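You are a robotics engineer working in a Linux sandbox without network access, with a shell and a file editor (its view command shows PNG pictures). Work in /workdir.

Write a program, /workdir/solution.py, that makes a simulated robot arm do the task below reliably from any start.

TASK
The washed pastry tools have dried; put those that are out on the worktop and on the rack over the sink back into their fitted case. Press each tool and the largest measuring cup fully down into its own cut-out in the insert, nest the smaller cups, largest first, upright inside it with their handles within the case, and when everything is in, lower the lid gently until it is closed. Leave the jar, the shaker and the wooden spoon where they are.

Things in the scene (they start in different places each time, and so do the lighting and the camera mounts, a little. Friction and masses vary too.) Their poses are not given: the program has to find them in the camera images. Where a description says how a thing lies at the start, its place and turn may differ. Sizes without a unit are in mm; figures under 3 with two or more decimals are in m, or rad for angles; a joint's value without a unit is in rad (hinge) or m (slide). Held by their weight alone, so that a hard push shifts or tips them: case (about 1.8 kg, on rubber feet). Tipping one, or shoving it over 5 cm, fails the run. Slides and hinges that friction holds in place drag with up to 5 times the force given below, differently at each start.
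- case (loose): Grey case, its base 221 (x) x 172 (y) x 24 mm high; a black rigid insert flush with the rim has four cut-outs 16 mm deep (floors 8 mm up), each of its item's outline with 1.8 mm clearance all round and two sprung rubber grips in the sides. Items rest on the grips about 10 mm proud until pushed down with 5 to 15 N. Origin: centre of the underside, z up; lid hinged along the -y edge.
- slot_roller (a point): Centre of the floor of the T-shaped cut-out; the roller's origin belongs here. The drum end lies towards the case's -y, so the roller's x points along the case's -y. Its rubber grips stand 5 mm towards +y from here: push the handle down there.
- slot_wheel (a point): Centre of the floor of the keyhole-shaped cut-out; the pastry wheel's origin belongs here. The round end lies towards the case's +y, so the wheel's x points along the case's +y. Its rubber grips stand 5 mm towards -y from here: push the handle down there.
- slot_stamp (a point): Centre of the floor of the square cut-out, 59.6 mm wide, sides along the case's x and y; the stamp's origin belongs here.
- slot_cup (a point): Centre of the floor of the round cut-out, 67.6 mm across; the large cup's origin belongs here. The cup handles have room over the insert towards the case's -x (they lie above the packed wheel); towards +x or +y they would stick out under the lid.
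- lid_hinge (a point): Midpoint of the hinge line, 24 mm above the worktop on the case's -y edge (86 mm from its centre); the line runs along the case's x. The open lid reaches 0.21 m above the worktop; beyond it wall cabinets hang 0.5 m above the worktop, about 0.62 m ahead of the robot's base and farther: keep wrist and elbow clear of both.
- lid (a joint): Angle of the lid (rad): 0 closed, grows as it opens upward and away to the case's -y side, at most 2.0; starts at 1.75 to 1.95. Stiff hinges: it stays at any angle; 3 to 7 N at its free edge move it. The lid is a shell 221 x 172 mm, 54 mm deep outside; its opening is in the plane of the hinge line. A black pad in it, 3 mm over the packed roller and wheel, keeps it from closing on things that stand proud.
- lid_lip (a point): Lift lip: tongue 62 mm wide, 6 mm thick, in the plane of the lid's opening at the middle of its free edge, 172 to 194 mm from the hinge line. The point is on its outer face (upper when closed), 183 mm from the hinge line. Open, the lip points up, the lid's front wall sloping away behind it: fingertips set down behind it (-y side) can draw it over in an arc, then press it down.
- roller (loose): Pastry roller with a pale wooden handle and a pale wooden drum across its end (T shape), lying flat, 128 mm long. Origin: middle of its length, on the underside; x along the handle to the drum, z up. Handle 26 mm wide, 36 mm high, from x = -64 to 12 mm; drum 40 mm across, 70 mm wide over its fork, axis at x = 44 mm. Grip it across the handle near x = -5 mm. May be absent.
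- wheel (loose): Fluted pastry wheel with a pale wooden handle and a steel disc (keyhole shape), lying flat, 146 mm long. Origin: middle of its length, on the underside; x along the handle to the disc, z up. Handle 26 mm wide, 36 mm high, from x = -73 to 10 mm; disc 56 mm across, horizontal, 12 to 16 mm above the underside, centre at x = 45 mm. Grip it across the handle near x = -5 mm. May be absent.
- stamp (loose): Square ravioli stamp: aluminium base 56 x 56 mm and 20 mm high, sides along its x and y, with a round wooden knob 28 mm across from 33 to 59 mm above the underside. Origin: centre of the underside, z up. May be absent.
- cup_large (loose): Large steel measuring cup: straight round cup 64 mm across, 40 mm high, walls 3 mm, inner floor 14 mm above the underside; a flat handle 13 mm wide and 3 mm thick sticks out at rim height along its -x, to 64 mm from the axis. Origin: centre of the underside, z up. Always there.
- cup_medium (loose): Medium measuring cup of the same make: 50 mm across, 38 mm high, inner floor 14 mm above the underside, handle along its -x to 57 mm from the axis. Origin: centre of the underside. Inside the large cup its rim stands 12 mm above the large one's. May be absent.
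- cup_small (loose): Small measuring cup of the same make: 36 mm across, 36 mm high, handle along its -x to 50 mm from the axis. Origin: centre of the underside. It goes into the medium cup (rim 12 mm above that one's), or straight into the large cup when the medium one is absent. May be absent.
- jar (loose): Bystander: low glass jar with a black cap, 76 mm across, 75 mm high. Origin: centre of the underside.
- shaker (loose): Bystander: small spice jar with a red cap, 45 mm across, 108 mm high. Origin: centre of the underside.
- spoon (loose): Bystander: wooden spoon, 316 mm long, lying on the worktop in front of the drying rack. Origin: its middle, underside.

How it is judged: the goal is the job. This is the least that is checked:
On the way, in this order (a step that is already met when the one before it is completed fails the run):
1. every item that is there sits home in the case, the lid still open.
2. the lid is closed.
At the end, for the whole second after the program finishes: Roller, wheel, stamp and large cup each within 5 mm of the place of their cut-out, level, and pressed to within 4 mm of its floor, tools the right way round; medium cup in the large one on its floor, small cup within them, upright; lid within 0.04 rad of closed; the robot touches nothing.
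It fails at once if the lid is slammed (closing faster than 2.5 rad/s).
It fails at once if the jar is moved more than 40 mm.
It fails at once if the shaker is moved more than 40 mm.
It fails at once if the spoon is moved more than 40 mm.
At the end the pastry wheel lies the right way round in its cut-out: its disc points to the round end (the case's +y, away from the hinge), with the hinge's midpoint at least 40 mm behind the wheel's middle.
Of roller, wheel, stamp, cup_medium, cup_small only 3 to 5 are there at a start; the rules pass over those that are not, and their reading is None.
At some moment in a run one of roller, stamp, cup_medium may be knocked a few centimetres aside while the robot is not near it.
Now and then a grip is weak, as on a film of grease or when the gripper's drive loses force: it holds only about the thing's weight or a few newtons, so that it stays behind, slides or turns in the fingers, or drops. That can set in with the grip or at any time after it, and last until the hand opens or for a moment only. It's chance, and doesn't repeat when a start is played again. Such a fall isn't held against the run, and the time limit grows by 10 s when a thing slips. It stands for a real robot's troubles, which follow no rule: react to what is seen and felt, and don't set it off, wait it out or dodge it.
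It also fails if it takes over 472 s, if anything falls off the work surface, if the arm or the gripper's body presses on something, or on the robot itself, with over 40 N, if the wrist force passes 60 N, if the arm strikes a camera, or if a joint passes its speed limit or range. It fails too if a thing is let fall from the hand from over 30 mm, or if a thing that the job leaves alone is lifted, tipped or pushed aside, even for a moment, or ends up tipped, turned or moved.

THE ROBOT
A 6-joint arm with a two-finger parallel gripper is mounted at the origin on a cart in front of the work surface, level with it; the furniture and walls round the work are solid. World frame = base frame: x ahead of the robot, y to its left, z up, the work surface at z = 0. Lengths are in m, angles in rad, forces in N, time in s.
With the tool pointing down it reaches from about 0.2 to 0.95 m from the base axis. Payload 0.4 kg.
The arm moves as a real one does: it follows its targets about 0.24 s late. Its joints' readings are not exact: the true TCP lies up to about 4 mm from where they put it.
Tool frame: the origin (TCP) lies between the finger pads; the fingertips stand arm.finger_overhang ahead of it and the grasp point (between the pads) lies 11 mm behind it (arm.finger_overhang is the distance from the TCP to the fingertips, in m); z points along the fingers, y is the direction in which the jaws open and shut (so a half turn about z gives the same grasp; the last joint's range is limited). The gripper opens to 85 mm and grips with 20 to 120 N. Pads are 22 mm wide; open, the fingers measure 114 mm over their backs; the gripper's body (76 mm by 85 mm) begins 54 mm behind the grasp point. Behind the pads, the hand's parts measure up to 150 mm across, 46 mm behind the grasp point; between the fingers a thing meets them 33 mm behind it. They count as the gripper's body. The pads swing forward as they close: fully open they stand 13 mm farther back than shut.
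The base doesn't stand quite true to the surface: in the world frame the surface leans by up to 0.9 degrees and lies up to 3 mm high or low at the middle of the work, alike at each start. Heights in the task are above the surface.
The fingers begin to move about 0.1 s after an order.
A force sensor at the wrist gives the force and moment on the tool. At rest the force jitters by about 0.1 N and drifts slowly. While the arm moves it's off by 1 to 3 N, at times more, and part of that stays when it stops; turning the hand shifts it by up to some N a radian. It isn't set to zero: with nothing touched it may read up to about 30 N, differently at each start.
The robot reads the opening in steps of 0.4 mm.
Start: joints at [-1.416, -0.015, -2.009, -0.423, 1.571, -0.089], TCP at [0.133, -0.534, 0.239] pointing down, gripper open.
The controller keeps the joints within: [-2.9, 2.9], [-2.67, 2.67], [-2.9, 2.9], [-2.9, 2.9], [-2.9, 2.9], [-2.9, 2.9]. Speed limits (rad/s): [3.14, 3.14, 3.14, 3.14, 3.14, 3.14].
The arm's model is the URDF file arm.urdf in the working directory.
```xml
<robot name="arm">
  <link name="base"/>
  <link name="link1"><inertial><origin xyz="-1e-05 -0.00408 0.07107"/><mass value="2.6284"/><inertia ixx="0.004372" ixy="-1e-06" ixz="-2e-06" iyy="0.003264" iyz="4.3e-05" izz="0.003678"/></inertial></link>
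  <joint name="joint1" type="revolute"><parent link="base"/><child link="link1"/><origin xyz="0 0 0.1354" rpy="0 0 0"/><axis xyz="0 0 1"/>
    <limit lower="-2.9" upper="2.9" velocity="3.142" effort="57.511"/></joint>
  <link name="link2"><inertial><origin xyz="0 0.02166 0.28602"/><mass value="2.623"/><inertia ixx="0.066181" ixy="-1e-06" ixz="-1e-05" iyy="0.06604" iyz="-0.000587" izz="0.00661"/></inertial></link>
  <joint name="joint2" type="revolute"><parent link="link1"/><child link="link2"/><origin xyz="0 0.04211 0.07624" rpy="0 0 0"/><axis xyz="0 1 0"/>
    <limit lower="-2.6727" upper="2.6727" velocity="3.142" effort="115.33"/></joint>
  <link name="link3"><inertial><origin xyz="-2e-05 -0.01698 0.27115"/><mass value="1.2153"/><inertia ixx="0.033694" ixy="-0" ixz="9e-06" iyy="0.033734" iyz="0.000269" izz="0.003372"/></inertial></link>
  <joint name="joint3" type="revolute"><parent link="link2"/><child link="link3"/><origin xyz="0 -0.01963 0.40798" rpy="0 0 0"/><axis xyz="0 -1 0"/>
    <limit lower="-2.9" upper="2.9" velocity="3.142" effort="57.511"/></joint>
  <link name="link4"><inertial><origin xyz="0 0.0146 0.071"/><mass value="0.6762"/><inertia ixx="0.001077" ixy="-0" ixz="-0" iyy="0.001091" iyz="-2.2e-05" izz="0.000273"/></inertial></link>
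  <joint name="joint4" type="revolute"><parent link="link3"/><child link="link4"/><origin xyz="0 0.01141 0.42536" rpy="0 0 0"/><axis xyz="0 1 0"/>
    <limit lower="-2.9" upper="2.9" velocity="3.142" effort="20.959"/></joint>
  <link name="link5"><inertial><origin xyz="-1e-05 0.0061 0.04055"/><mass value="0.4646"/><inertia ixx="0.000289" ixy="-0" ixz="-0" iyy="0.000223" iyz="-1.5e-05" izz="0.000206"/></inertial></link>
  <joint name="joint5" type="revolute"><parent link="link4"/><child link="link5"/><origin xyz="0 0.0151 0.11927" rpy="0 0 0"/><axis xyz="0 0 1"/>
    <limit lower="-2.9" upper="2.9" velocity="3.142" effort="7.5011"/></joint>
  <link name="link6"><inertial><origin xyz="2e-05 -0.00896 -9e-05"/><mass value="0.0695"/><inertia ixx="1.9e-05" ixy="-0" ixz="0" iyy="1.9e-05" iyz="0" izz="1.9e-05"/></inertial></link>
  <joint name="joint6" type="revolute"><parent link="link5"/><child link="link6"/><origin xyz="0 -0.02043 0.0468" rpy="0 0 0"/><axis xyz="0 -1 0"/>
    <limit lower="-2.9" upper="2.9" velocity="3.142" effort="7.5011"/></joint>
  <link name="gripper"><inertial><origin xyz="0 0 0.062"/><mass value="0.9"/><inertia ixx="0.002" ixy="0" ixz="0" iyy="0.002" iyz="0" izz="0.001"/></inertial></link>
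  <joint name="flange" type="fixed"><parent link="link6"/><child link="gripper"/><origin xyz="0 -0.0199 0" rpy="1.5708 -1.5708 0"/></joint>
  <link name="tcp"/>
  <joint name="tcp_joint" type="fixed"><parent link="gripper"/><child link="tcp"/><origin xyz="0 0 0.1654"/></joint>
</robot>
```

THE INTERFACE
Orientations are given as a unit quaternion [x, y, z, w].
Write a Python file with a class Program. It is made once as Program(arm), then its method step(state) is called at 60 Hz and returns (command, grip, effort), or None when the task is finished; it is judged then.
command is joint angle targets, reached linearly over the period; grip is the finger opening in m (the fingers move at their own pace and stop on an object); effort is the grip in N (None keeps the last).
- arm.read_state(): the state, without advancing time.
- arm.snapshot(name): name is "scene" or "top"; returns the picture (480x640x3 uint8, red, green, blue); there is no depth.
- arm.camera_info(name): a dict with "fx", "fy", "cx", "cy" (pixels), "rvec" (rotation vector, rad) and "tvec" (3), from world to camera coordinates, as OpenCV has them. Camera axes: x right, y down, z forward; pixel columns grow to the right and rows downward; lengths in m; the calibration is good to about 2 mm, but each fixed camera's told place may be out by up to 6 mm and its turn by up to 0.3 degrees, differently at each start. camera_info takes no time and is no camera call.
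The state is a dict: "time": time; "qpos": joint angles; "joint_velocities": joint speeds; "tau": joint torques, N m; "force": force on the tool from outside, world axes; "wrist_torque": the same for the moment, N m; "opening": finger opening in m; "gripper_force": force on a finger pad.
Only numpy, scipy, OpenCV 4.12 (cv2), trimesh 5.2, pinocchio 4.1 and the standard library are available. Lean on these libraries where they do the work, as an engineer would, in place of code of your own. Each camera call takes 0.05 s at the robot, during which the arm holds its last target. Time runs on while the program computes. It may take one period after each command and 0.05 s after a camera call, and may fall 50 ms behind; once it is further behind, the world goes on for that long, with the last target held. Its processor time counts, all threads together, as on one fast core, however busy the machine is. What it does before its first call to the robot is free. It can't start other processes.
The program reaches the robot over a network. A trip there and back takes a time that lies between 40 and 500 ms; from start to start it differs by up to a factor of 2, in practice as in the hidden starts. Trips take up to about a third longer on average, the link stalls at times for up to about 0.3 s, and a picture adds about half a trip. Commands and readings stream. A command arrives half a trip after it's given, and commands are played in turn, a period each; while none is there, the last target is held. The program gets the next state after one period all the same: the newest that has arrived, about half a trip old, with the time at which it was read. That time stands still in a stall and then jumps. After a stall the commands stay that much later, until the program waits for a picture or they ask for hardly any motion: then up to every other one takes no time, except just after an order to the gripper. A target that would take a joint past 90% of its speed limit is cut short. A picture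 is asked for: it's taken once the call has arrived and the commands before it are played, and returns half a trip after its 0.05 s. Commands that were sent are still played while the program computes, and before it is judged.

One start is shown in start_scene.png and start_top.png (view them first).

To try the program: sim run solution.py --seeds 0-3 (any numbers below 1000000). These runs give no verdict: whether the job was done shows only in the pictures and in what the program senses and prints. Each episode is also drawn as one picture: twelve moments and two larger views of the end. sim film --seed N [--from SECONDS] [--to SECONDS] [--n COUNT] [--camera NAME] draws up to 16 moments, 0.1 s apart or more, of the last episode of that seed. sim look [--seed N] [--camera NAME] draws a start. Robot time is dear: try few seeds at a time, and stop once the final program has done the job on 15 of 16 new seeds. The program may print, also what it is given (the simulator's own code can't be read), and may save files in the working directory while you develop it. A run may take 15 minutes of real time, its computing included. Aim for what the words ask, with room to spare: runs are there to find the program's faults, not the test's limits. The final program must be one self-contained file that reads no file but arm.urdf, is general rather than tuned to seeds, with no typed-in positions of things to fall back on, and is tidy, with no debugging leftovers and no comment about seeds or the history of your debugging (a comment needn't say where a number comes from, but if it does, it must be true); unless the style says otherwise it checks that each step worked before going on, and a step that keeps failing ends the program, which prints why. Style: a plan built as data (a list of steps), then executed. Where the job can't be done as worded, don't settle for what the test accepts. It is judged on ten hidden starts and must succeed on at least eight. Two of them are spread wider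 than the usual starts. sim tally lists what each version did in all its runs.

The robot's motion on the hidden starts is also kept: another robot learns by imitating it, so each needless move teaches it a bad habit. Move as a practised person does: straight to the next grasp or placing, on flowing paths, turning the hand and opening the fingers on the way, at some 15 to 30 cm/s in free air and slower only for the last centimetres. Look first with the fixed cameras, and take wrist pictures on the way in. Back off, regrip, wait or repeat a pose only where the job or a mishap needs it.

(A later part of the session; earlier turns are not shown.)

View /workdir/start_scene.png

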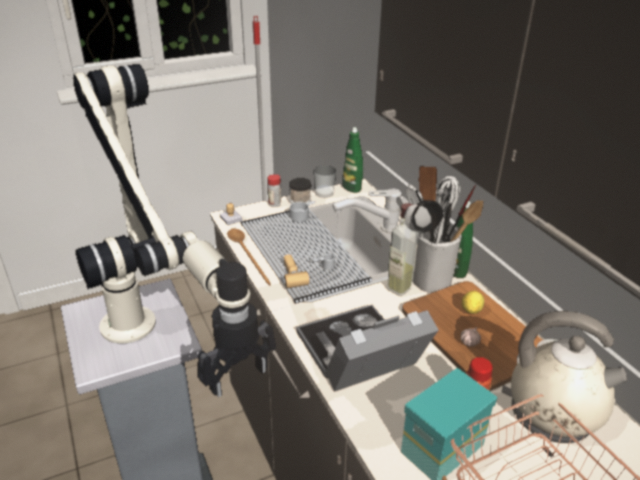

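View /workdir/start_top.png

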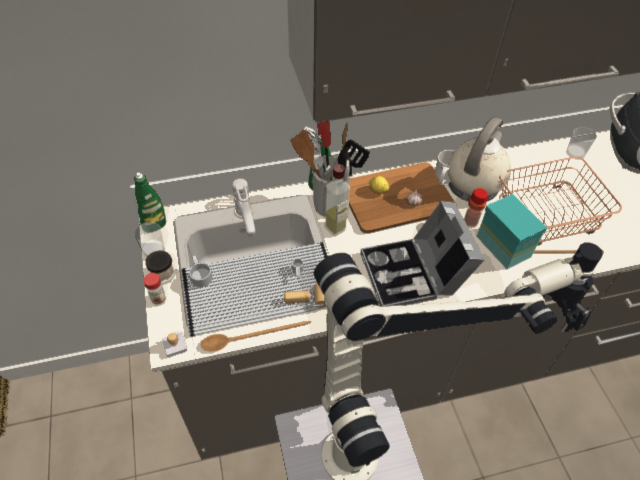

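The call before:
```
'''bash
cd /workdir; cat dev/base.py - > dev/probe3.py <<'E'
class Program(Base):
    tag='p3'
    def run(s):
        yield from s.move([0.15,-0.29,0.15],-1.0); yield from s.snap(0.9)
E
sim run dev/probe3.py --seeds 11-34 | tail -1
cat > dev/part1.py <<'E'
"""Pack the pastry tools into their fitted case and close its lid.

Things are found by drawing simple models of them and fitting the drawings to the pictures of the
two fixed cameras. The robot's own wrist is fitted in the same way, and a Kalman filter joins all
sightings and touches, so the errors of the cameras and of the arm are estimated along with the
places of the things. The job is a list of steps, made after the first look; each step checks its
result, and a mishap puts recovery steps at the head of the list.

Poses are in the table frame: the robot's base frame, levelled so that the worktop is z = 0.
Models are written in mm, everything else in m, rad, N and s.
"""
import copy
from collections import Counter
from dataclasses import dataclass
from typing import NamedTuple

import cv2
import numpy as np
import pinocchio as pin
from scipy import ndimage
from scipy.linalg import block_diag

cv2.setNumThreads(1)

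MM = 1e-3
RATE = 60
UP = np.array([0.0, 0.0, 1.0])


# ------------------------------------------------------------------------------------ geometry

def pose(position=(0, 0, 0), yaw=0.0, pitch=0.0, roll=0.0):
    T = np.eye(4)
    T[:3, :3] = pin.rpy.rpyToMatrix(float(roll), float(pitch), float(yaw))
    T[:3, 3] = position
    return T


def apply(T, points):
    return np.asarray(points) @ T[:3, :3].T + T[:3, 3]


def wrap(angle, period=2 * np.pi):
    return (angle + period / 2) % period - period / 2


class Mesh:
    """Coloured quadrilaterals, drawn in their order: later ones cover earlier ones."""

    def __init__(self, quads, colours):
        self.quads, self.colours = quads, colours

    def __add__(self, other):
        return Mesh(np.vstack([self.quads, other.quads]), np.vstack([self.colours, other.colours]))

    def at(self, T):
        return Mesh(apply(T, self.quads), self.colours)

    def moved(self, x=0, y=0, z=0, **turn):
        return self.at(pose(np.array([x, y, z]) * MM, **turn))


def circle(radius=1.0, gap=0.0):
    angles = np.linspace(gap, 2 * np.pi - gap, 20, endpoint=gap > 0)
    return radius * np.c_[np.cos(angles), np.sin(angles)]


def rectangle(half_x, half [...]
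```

View /workdir/pics/a.png

```text
24 run
0 t 0.57 1.34 [ 0.48  -0.255 -0.   ] -0.29 1.78 base [-0.06  -0.301 -0.005]
    wheel False [0.66  0.539 0.536] 
    roller [0.57  0.059 0.012] [0.882 0.514] [ 0.166 -0.256] [-0.271 -0.251] [-0.005]
    stamp [ 0.487  0.411 -0.   ] [0.85  0.259] [-0.018  0.133] [0.237 0.133] [-0.096]
    cup_large [ 0.608 -0.04   0.012] [0.601 0.378 0.362] [-0.425  0.286] [0.352 0.644] [(4.01, 287, 1.16), (3.58, 283, 1.26), (2.27, 277, 1.2), (4.71, 261, 1.11)]
    cup_medium False [0.482 0.47  0.439] 
    cup_small [0.554 0.156 0.012] [0.757 0.435 0.377] [ 0.141 -0.112] [-0.278 -0.217] [(3.23, 304, 1.52), (4.8, 268, 1.3), (3.93, 264, 1.32), (5.06, 260, 1.3)]
1 t 0.57 1.35 [ 0.511 -0.254 -0.   ] -0.23 1.83 base [-0.94   3.474 -1.096]
    wheel [0.467 0.093 0.012] [0.706 0.622 0.606] [-0.008 -0.286] [ 0.045 -0.2  ] [-0.074]
    roller [0.493 0.235 0.012] [0.784 0.555 0.54 ] [ 0.083 -0.068] [-0.191 -0.1  ] [0.012]
    stamp [ 0.448  0.39  -0.   ] [0.894] [-0.231  0.159] [0.306 0.345] [-0.012]
    cup_large [0.515 0.031 0.012] [0.876] [ 0.153 -0.074] [-0.164 -0.265] [(1.48, 278, 1.79), (4.28, 248, 1.69), (2.44, 240, 1.73), (3.05, 204, 1.63)]
    cup_medium [0.625 0.258 0.012] [0.888] [ 0.022 -0.049] [-0.018 -0.107] [(2.88, 315, 1.71), (5.06, 299, 1.73), (3.23, 252, 1.52), (3.84, 246, 1.61)]
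    cup_small [0.586 0.075 0.012] [0.885] [ 0.047 -0.152] [-0.239 -0.111] [(4.8, 354, 1.68), (4.1, 293, 1.64), (2.88, 291, 1.63), (2.44, 290, 1.65)]
2 t 0.58 1.47 [ 0.517 -0.298 -0.   ] -0.2 1.77 base [-0.695  8.969 -2.73 ]
    wheel [0.58  0.292 0.012] [0.862 0.833 0.751] [ 0.164 -0.031] [-0.403  0.125] [-0.04]
    roller [0.543 0.032 0.012] [0.82] [0.239 0.053] [ 0.009 -0.582] [0.026]
    stamp [ 0.472  0.389 -0.001] [0.912] [-0.242  0.122] [0.383 0.365] [-0.033]
    cup_large [0.58  0.181 0.012] [0.797] [-0.089 -0.06 ] [-0.03   0.192] [(1.05, 335, 1.68), (2.62, 298, 1.57), (3.75, 297, 1.55), (4.63, 241, 1.51)]
    cup_medium [ 0.601 -0.041  0.012] [0.818 0.521 0.411] [ 0.022 -0.126] [-0.095  0.052] [(6.11, 345, 1.72), (4.54, 301, 1.54), (4.1, 301, 1.54), (2.44, 274, 1.56)]
    cup_small [0.475 0.159 0.012] [0.835 0.636 0.469] [ 0.161 -0.184] [-0.232 -0.422] [(5.59, 357, 1.74), (4.45, 297, 1.54), (4.8, 295, 1.52), (3.23, 293, 1.53)]
3 t 0.62 1.25 [ 0.502 -0.349 -0.   ] 0.03 1.89 base [-0.878  8.189 -1.574]
    wheel False [0.71  0.616 0.567] 
    roller [0.543 0.174 0.012] [0.844] [ 0.058 -0.11 ] [ 0.035 -0.283] [-0.011]
    stamp [ 0.477  0.412 -0.   ] [0.867] [-0.175  0.161] [0.38  0.272] [0.046]
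    cup_large [0.543 0.298 0.012] [0.784] [ 0.076 -0.322] [-0.346 -0.141] [(6.02, 307, 1.53), (3.05, 298, 1.47), (2.36, 240, 1.44), (1.4, 233, 1.47)]
    cup_medium False [0.536 0.414 0.384] 
    cup_small [0.558 0.099 0.012] [0.709 0.574 0.509] [ 0.291 -0.301] [-0.437 -0.482] [(1.13, 323, 1.51), (2.53, 288, 1.32), (3.23, 284, 1.32), (3.84, 280, 1.31)]
4 t 0.51 1.20 [ 0.506 -0.276 -0.   ] -0.28 1.88 base [-0.652  1.2   -7.239]
    wheel [0.569 0.278 0.012] [0.787 0.774] [0.031 0.196] [ 0.201 -0.348] [0.092]
    roller False [0.589 0.573 0.446] 
    stamp False [0.391 0.372 0.345] 
    cup_large [0.486 0.247 0.012] [0.915] [-0.094 -0.148] [-0.124  0.163] [(4.1, 387, 1.76), (4.97, 295, 1.73), (3.32, 291, 1.75), (2.36, 284, 1.77)]
    cup_medium [0.551 0.14  0.012] [0.878] [-0.097 -0.068] [0.025 0.212] [(2.18, 389, 1.71), (4.8, 328, 1.69), (3.58, 318, 1.68), (3.23, 316, 1.73)]
    cup_small [0.478 0.121 0.012] [0.755 0.635 0.544] [ 0.03  -0.122] [-0.101  0.091] [(0.61, 401, 1.74), (4.36, 319, 1.42), (4.63, 319, 1.45), (4.1, 312, 1.47)]
5 t 0.50 1.23 [ 0.506 -0.356 -0.   ] -0.3 1.81 base [-0.806  6.624 -0.397]
    wheel [0.56  0.179 0.012] [0.694 0.661] [ 0.076 -0.296] [-0.312 -0.041] [-0.009]
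    roller False [0.519 0.479 0.395] 
    stamp [ 0.5    0.396 -0.   ] [0.745 0.488] [-0.207  0.198] [0.423 0.298] [0.054]
    cup_large [0.582 0.103 0.012] [0.728 0.446] [ 0.037 -0.276] [-0.272 -0.393] [(5.67, 274, 1.53), (3.49, 250, 1.38), (4.1, 246, 1.31), (2.62, 245, 1.37)]
    cup_medium [0.543 0.009 0.012] [0.736] [ 0.089 -0.375] [-0.318 -0.247] [(2.62, 286, 1.44), (3.4, 236, 1.39), (6.2, 200, 1.16), (4.36, 199, 1.28)]
    cup_small False [0.518 0.492 0.49 ] 
6 t 0.52 1.21 [ 0.498 -0.331 -0.   ] -0.03 1.9 base [-1.314  3.899 -5.273]
    wheel [ 0.682 -0.255 -0.   ] [0.652 0.622 0.501] [-0.172  0.027] [1.771 1.561] [-0.054]
    roller [0.459 0.216 0.012] [0.845 0.468] [0.118 0.004] [-0.012 -0.24 ] [-0.011]
    stamp [ 0.447  0.409 -0.   ] [0.822 0.493 0.36 ] [-0.142  0.038] [0.129 0.328] [0.026]
    cup_large [0.504 0.051 0.012] [0.866] [ 0.222 -0.115] [-0.156 -0.298] [(5.76, 314, 1.8), (2.62, 278, 1.63), (4.8, 267, 1.63), (4.19, 265, 1.65)]
    cup_medium [0.593 0.136 0.012] [0.866] [ 0.081 -0.104] [-0.156 -0.168] [(4.97, 307, 1.62), (4.71, 275, 1.54), (4.19, 269, 1.62), (3.84, 267, 1.65)]
    cup_small [0.598 0.039 0.012] [0.887] [-0.03  -0.137] [-0.106 -0.081] [(4.8, 316, 1.64), (3.58, 278, 1.63), (2.36, 277, 1.58), (3.14, 276, 1.58)]
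7 t 0.56 1.29 [ 0.495 -0.36  -0.   ] -0.16 1.88 base [-1.309  3.163 -1.966]
    wheel [0.566 0.032 0.012] [0.844 0.817 0.73 ] [-0.08   0.041] [-0.103  0.024] [0.058]
    roller [0.467 0.195 0.012] [0.879 0.581 0.493] [ 0.172 -0.07 ] [-0.199 -0.335] [-0.006]
    stamp [ 0.481  0.396 -0.   ] [0.901 0.575] [-0.204  0.217] [0.308 0.361] [0.07]
    cup_large [0.612 0.259 0.012] [0.828 0.598] [ 0.025 -0.103] [-0.157  0.015] [(0.17, 319, 1.8), (5.15, 284, 1.61), (2.18, 263, 1.54), (4.45, 255, 1.6)]
    cup_medium [0.603 0.111 0.012] [0.894] [ 0.044 -0.102] [-0.148 -0.15 ] [(2.18, 355, 1.79), (4.63, 313, 1.74), (4.89, 305, 1.75), (4.1, 297, 1.76)]
    cup_small [0.545 0.181 0.012] [0.878] [0.161 0.113] [ 0.121 -0.314] [(4.97, 316, 1.66), (2.27, 272, 1.56), (2.71, 270, 1.7), (4.63, 266, 1.51)]
8 t 0.53 1.35 [ 0.51  -0.286 -0.   ] -0.27 1.82 base [-0.642  6.853 -2.05 ]
    wheel [0.52  0.04  0.012] [0.822 0.808 0.719] [ 0.129 -0.236] [-0.526 -0.052] [-0.061]
    roller [0.567 0.23  0.012] [0.797 0.536] [0.004 0.163] [ 0.2   -0.026] [0.011]
    stamp [ 0.431  0.394 -0.   ] [0.847 0.561] [-0.118  0.043] [0.211 0.281] [0.066]
    cup_large [0.481 0.147 0.012] [0.847] [ 0.156 -0.094] [-0.114 -0.352] [(6.2, 322, 1.75), (4.8, 289, 1.61), (2.36, 283, 1.61), (4.28, 282, 1.62)]
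    cup_medium [ 0.594 -0.07   0.012] [0.741 0.483 0.469] [ 0.145 -0.034] [-0.034 -0.232] [(0.0, 339, 1.6), (4.71, 285, 1.42), (3.05, 281, 1.39), (4.01, 272, 1.39)]
    cup_small [0.628 0.057 0.012] [0.807] [0.037 0.01 ] [ 0.014 -0.058] [(1.75, 333, 1.62), (4.54, 311, 1.58), (5.06, 273, 1.44), (5.76, 213, 1.25)]
9 t 0.56 1.34 [ 0.507 -0.313  0.   ] -0.09 1.84 base [-0.289  1.03   1.877]
    wheel False [0.453 0.453 0.386] 
    roller False [0.326 0.302 0.169] 
    stamp [ 0.414  0.399 -0.   ] [0.752] [0.046 0.105] [ 0.101 -0.073] [0.008]
    cup_large False [0.456 0.452 0.36 ] 
    cup_medium False [0.436 0.436 0.424] 
    cup_small False [0.535 0.483 0.473] 
10 t 0.47 1.24 [ 0.505 -0.284 -0.   ] -0.05 1.85 base [-0.635 -0.383 -5.   ]
    wheel [0.56  0.023 0.012] [0.774 0.762 0.684] [ 0.016 -0.402] [-0.278  0.084] [0.029]
    roller [0.465 0.212 0.012] [0.849 0.525 0.524] [0.037 0.185] [ 0.107 -0.196] [-0.005]
    stamp False [0.479 0.477 0.348] 
    cup_large [0.565 0.139 0.012] [0.912] [-0.039  0.05 ] [-0.002  0.034] [(2.71, 386, 1.75), (4.8, 331, 1.77), (4.54, 327, 1.79), (4.19, 324, 1.79)]
    cup_medium False [0.601 0.589 0.387] 
    cup_small [0.582 0.308 0.012] [0.862 0.525] [-0.117  0.252] [0.276 0.192] [(4.71, 332, 1.69), (3.14, 263, 1.6), (2.09, 257, 1.62), (1.31, 247, 1.55)]
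11 t 0.52 1.32 [ 0.51  -0.294 -0.   ] -0.27 1.87 base [-0.569  7.721 -6.377]
    wheel [0.52  0.27  0.012] [0.818 0.733 0.683] [ 0.009 -0.017] [ 0.055 -0.192] [0.012]
    roller [0.566 0.027 0.012] [0.842 0.6   0.6  ] [ 0.031 -0.103] [-0.198 -0.226] [0.046]
    stamp [ 0.433  0.413 -0.   ] [0.751 0.589 0.504] [-0.121  0.051] [0.285 0.311] [0.]
    cup_large [0.551 0.113 0.012] [0.658 0.572] [ 0.003 -0.042] [-0.851 -0.689] [(1.31, 252, 1.25), (2.88, 242, 1.19), (2.44, 235, 1.16), (4.45, 233, 1.15)]
    cup_medium False [0.511 0.501 0.5  ] 
    cup_small [0.626 0.196 0.012] [0.646 0.61  0.596] [ 0.021 -0.008] [-0.902 -0.031] [(0.87, 275, 1.68), (4.36, 263, 1.23), (2.09, 261, 1.24), (4.8, 257, 1.12)]
12 t 0.50 1.32 [ 0.5   -0.332 -0.   ] -0.26 1.88 base [-1.304 -1.105 -6.799]
    wheel [0.555 0.003 0.012] [0.842 0.825] [-0.012  0.119] [ 0.038 -0.136] [0.032]
    roller [0.539 0.176 0.012] [0.689 0.601 0.572] [ 0.018 -0.255] [-0.133 -0.092] [-0.011]
    stamp False [0.608 0.49  0.39 ] 
    cup_large [0.616 0.26  0.012] [0.664 0.491 0.363] [-0.333  0.127] [0.181 0.574] [(3.49, 256, 1.37), (2.97, 248, 1.2), (5.59, 232, 1.21), (4.71, 228, 1.15)]
    cup_medium [0.622 0.049 0.012] [0.642 0.458 0.446] [-0.388  0.694] [-0.02  -0.022] [(5.93, 292, 1.45), (2.27, 276, 1.1), (4.45, 273, 1.21), (5.41, 259, 1.13)]
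    cup_small False [0.643 0.552 0.451] 
13 t 0.50 1.35 [ 0.524 -0.29  -0.   ] -0.11 1.87 base [-0.155  3.397 -0.233]
    wheel [0.471 0.272 0.012] [0.768 0.747 0.421] [ 0.101 -0.181] [-0.2   -0.229] [-0.031]
    roller False [0.536 0.5   0.336] 
    stamp [ 0.418  0.422 -0.   ] [0.847 0.266] [-0.166  0.191] [0.336 0.279] [0.028]
    cup_large [0.521 0.02  0.012] [0.847 0.577 0.546] [ 0.136 -0.238] [-0.27 -0.2 ] [(0.09, 383, 1.8), (3.67, 327, 1.64), (4.63, 321, 1.64), (3.32, 318, 1.64)]
    cup_medium [0.606 0.155 0.012] [0.845 0.437] [-0.038  0.061] [0.071 0.016] [(5.76, 376, 1.8), (4.71, 332, 1.65), (4.45, 324, 1.63), (4.97, 308, 1.65)]
    cup_small False [0.665 0.576 0.569] 
14 t 0.63 1.44 [ 0.498 -0.355 -0.   ] -0.03 1.92 base [-1.22   6.943 -1.616]
    wheel [ 0.551 -0.016  0.012] [0.805 0.708 0.691] [-0.13  -0.223] [-0.056 -0.035] [0.058]
    roller [0.54  0.088 0.012] [0.849 0.502] [ 0.032 -0.051] [-0.032 -0.129] [-0.004]
    stamp [ 0.433  0.384 -0.   ] [0.906 0.581] [-0.132  0.082] [0.225 0.077] [-0.026]
    cup_large [0.576 0.202 0.012] [0.871] [-0.029 -0.201] [-0.146 -0.027] [(4.97, 324, 1.69), (4.63, 284, 1.67), (3.75, 273, 1.69), (3.4, 273, 1.7)]
    cup_medium False [0.571 0.547 0.533] 
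    cup_small [ 0.429  0.476 -0.   ] [0.707 0.671 0.596] [0.141 0.209] [0.208 0.145] [(6.02, 216, 1.16), (0.26, 216, 1.15), (3.14, 215, 1.28), (4.45, 215, 1.21)]
15 t 0.56 1.57 [ 0.499 -0.3   -0.   ] -0.16 1.76 base [-0.133 12.264 -0.103]
    wheel [0.551 0.17  0.012] [0.848 0.815 0.385] [ 0.163 -0.069] [-0.049 -0.322] [0.036]
    roller False [0.519 0.503 0.426] 
    stamp [0.465 0.418 0.   ] [0.735 0.432 0.253] [0.086 0.021] [ 0.174 -0.197] [0.074]
    cup_large [0.51  0.084 0.012] [0.655 0.427 0.396] [ 0.115 -0.229] [-0.162 -0.235] [(1.13, 239, 1.43), (4.71, 213, 1.0), (1.83, 208, 1.21), (2.53, 207, 1.2)]
    cup_medium [0.575 0.02  0.012] [0.735 0.382 0.28 ] [-0.019  0.003] [0.147 0.   ] [(3.67, 292, 1.47), (4.19, 266, 1.35), (2.71, 262, 1.3), (2.36, 259, 1.35)]
    cup_small [0.425 0.473 0.012] [0.617 0.588 0.563] [-0.486  0.175] [0.721 1.304] [(0.26, 243, 0.79), (5.93, 242, 0.81), (3.05, 240, 1.05), (3.67, 240, 0.92)]
16 t 0.59 1.42 [ 0.511 -0.33  -0.   ] -0.17 1.94 base [-1.135  7.624 -0.346]
    wheel False [0.636 0.528 0.524] 
    roller [0.518 0.177 0.013] [0.739 0.569 0.503] [ 0.277 -0.306] [-0.38  -0.352] [0.015]
    stamp [ 0.437  0.386 -0.   ] [0.854] [-0.077  0.164] [0.301 0.093] [0.048]
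    cup_large [ 0.615 -0.003  0.012] [0.838 0.836] [-0.055 -0.125] [-0.042  0.063] [(4.28, 292, 1.63), (1.4, 274, 1.76), (4.71, 251, 1.57), (2.27, 230, 1.52)]
    cup_medium [0.584 0.284 0.012] [0.873 0.405] [-0.03  -0.064] [ 0.033 -0.014] [(4.71, 313, 1.7), (2.44, 276, 1.61), (3.32, 273, 1.64), (4.01, 250, 1.63)]
    cup_small [ 0.432  0.476 -0.   ] [0.674 0.648 0.596] [0.082 0.18 ] [0.755 0.537] [(5.93, 232, 1.1), (0.35, 231, 1.1), (4.01, 230, 1.21), (4.36, 230, 1.15)]
17 t 0.59 1.42 [ 0.478 -0.254  0.   ] -0.19 1.79 base [-0.757 -0.78  -6.868]
    wheel [0.523 0.171 0.012] [0.817 0.81  0.731] [-0.102  0.026] [0.077 0.255] [0.044]
    roller [0.456 0.017 0.012] [0.871 0.629 0.615] [0.029 0.097] [ 0.05  -0.107] [-0.006]
    stamp False [0.546 0.463 0.377] 
    cup_large [0.587 0.028 0.012] [0.904] [-0.043  0.071] [ 0.069 -0.047] [(3.4, 345, 1.76), (2.71, 332, 1.74), (4.89, 295, 1.75), (6.02, 243, 1.63)]
    cup_medium [0.519 0.249 0.012] [0.734] [0.544 0.063] [-0.226 -1.446] [(4.8, 344, 1.49), (3.14, 321, 1.48), (2.88, 319, 1.49), (6.2, 232, 1.34)]
    cup_small [0.626 0.118 0.012] [0.839] [-0.168 -0.028] [-0.028  0.27 ] [(2.18, 344, 1.67), (4.54, 327, 1.63), (6.2, 232, 1.37), (0.87, 213, 1.29)]
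18 t 0.49 1.28 [ 0.511 -0.282 -0.   ] -0.29 1.77 base [-0.379  9.502 -2.184]
    wheel [0.573 0.125 0.012] [0.788 0.775 0.538] [ 0.032 -0.046] [ 0.19  -0.109] [0.073]
    roller [ 0.575 -0.004  0.012] [0.855] [ 0.009 -0.103] [-0.12  -0.051] [0.002]
    stamp [ 0.451  0.414 -0.   ] [0.87  0.531] [-0.077  0.148] [0.325 0.179] [0.004]
    cup_large [0.484 0.094 0.012] [0.914] [ 0.229 -0.317] [-0.331 -0.375] [(2.88, 337, 1.76), (4.01, 305, 1.72), (3.4, 284, 1.75), (2.36, 268, 1.68)]
    cup_medium [0.612 0.26  0.012] [0.803] [-0.085 -0.028] [-0.082  0.116] [(1.83, 328, 1.69), (5.06, 271, 1.55), (3.14, 268, 1.47), (4.36, 254, 1.54)]
    cup_small [0.509 0.229 0.012] [0.713 0.565 0.53 ] [0.171 0.114] [ 0.092 -0.394] [(0.61, 349, 1.79), (3.58, 297, 1.36), (4.89, 281, 1.32), (4.54, 280, 1.33)]
19 t 0.53 1.28 [ 0.5   -0.289 -0.   ] -0.07 1.92 base [-0.482  8.864  1.761]
    wheel [0.551 0.171 0.012] [0.799 0.764] [ 0.176 -0.115] [ 0.203 -0.214] [0.045]
    roller False [0.575 0.552 0.453] 
    stamp [ 0.435  0.407 -0.   ] [0.816 0.455 0.45 ] [-0.015  0.021] [0.16 0.06] [0.018]
    cup_large [0.53  0.036 0.012] [0.718 0.556 0.538] [ 0.209 -0.301] [-0.295 -0.271] [(4.54, 331, 1.51), (1.22, 301, 1.37), (3.58, 293, 1.39), (3.14, 291, 1.39)]
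    cup_medium False [0.554 0.472 0.392] 
    cup_small [ 0.426  0.475 -0.   ] [0.617 0.584 0.571] [0.037 0.213] [0.159 0.635] [(0.26, 311, 0.98), (5.76, 310, 1.02), (4.45, 308, 0.98), (3.14, 308, 1.06)]
20 t 0.48 1.19 [ 0.495 -0.234 -0.   ] -0.18 1.89 base [ 0.007  8.428 -0.742]
    wheel [0.536 0.146 0.012] [0.844 0.792 0.603] [ 0.055 -0.404] [-0.481  0.017] [-0.03]
    roller [ 0.586 -0.002  0.012] [0.771] [0.223 0.057] [-0.    -0.564] [0.032]
    stamp [ 0.454  0.406 -0.   ] [0.907] [-0.13   0.238] [0.51  0.145] [-0.008]
    cup_large [ 0.51  -0.015  0.012] [0.817] [ 0.095 -0.306] [-0.247 -0.134] [(1.66, 315, 1.7), (4.8, 281, 1.57), (4.19, 251, 1.52), (2.18, 244, 1.56)]
    cup_medium [0.543 0.283 0.012] [0.869] [-0.056 -0.159] [-0.093  0.036] [(5.5, 359, 1.72), (3.32, 321, 1.65), (3.75, 314, 1.63), (4.1, 311, 1.68)]
    cup_small [0.618 0.209 0.012] [0.855] [-0.122  0.242] [0.306 0.091] [(1.92, 350, 1.73), (4.19, 319, 1.62), (4.63, 308, 1.59), (4.97, 296, 1.59)]
21 t 0.54 1.27 [ 0.51  -0.309 -0.   ] 0.06 1.91 base [-0.46  -2.403 -7.012]
    wheel False [0.662 0.518 0.465] 
    roller [0.458 0.204 0.012] [0.835 0.53  0.414] [-0.044 -0.076] [-0.247 -0.036] [0.01]
    stamp False [0.452 0.359 0.206] 
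    cup_large [0.618 0.215 0.012] [0.815] [-0.008 -0.081] [-0.068  0.072] [(4.71, 254, 1.57), (4.19, 248, 1.56), (2.09, 219, 1.46), (5.06, 214, 1.48)]
    cup_medium [0.587 0.12  0.012] [0.67  0.583 0.394] [ 0.017 -0.001] [-0.408 -0.041] [(0.79, 310, 1.63), (2.71, 282, 1.32), (3.49, 268, 1.32), (3.14, 263, 1.3)]
    cup_small [0.603 0.029 0.012] [0.719 0.635 0.597] [-0.012  0.278] [ 0.264 -0.07 ] [(5.76, 346, 1.71), (2.97, 295, 1.33), (3.75, 293, 1.36), (4.45, 281, 1.35)]
22 t 0.49 1.50 [ 0.522 -0.252 -0.   ] -0.2 1.87 base [-0.279  2.854 -3.188]
    wheel [0.571 0.137 0.012] [0.811 0.773 0.703] [ 0.093 -0.044] [ 0.023 -0.137] [0.008]
    roller [0.463 0.031 0.012] [0.875 0.585 0.568] [ 0.165 -0.125] [-0.167 -0.274] [-0.007]
    stamp [ 0.412  0.418 -0.   ] [0.733] [-0.148  0.002] [0.194 0.292] [0.001]
    cup_large [0.54  0.057 0.012] [0.689 0.552 0.431] [-0.131  0.317] [0.265 0.021] [(6.11, 304, 1.59), (2.44, 271, 1.32), (3.75, 259, 1.11), (1.22, 256, 1.31)]
    cup_medium [0.515 0.229 0.012] [0.689 0.689 0.463] [ 0.092 -0.021] [-0.01  -0.173] [(0.44, 321, 1.65), (3.4, 294, 1.34), (2.36, 278, 1.27), (2.71, 266, 1.27)]
    cup_small [0.629 0.277 0.012] [0.739 0.618 0.525] [-0.05  -0.071] [0.054 0.092] [(5.76, 319, 1.66), (2.53, 313, 1.34), (3.32, 289, 1.29), (4.97, 275, 1.4)]
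23 t 0.60 1.49 [ 0.502 -0.3   -0.   ] -0.05 1.85 base [-0.951 -1.066 -5.418]
    wheel [0.459 0.013 0.012] [0.827 0.789 0.66 ] [ 0.047 -0.041] [-0.134 -0.084] [-0.008]
    roller [0.526 0.168 0.012] [0.828 0.604 0.576] [-0.039  0.052] [-0.072 -0.004] [-0.022]
    stamp [ 0.513  0.403 -0.   ] [0.64  0.539 0.222] [-3.084  0.594] [0.024 0.037] [0.034]
    cup_large [ 0.615 -0.023  0.012] [0.783 0.541] [-0.065 -0.051] [-0.077  0.129] [(4.1, 329, 1.52), (0.44, 309, 1.75), (4.63, 277, 1.46), (2.44, 252, 1.41)]
    cup_medium False [0.617 0.553 0.433] 
    cup_small False [0.593 0.583 0.56 ]
```

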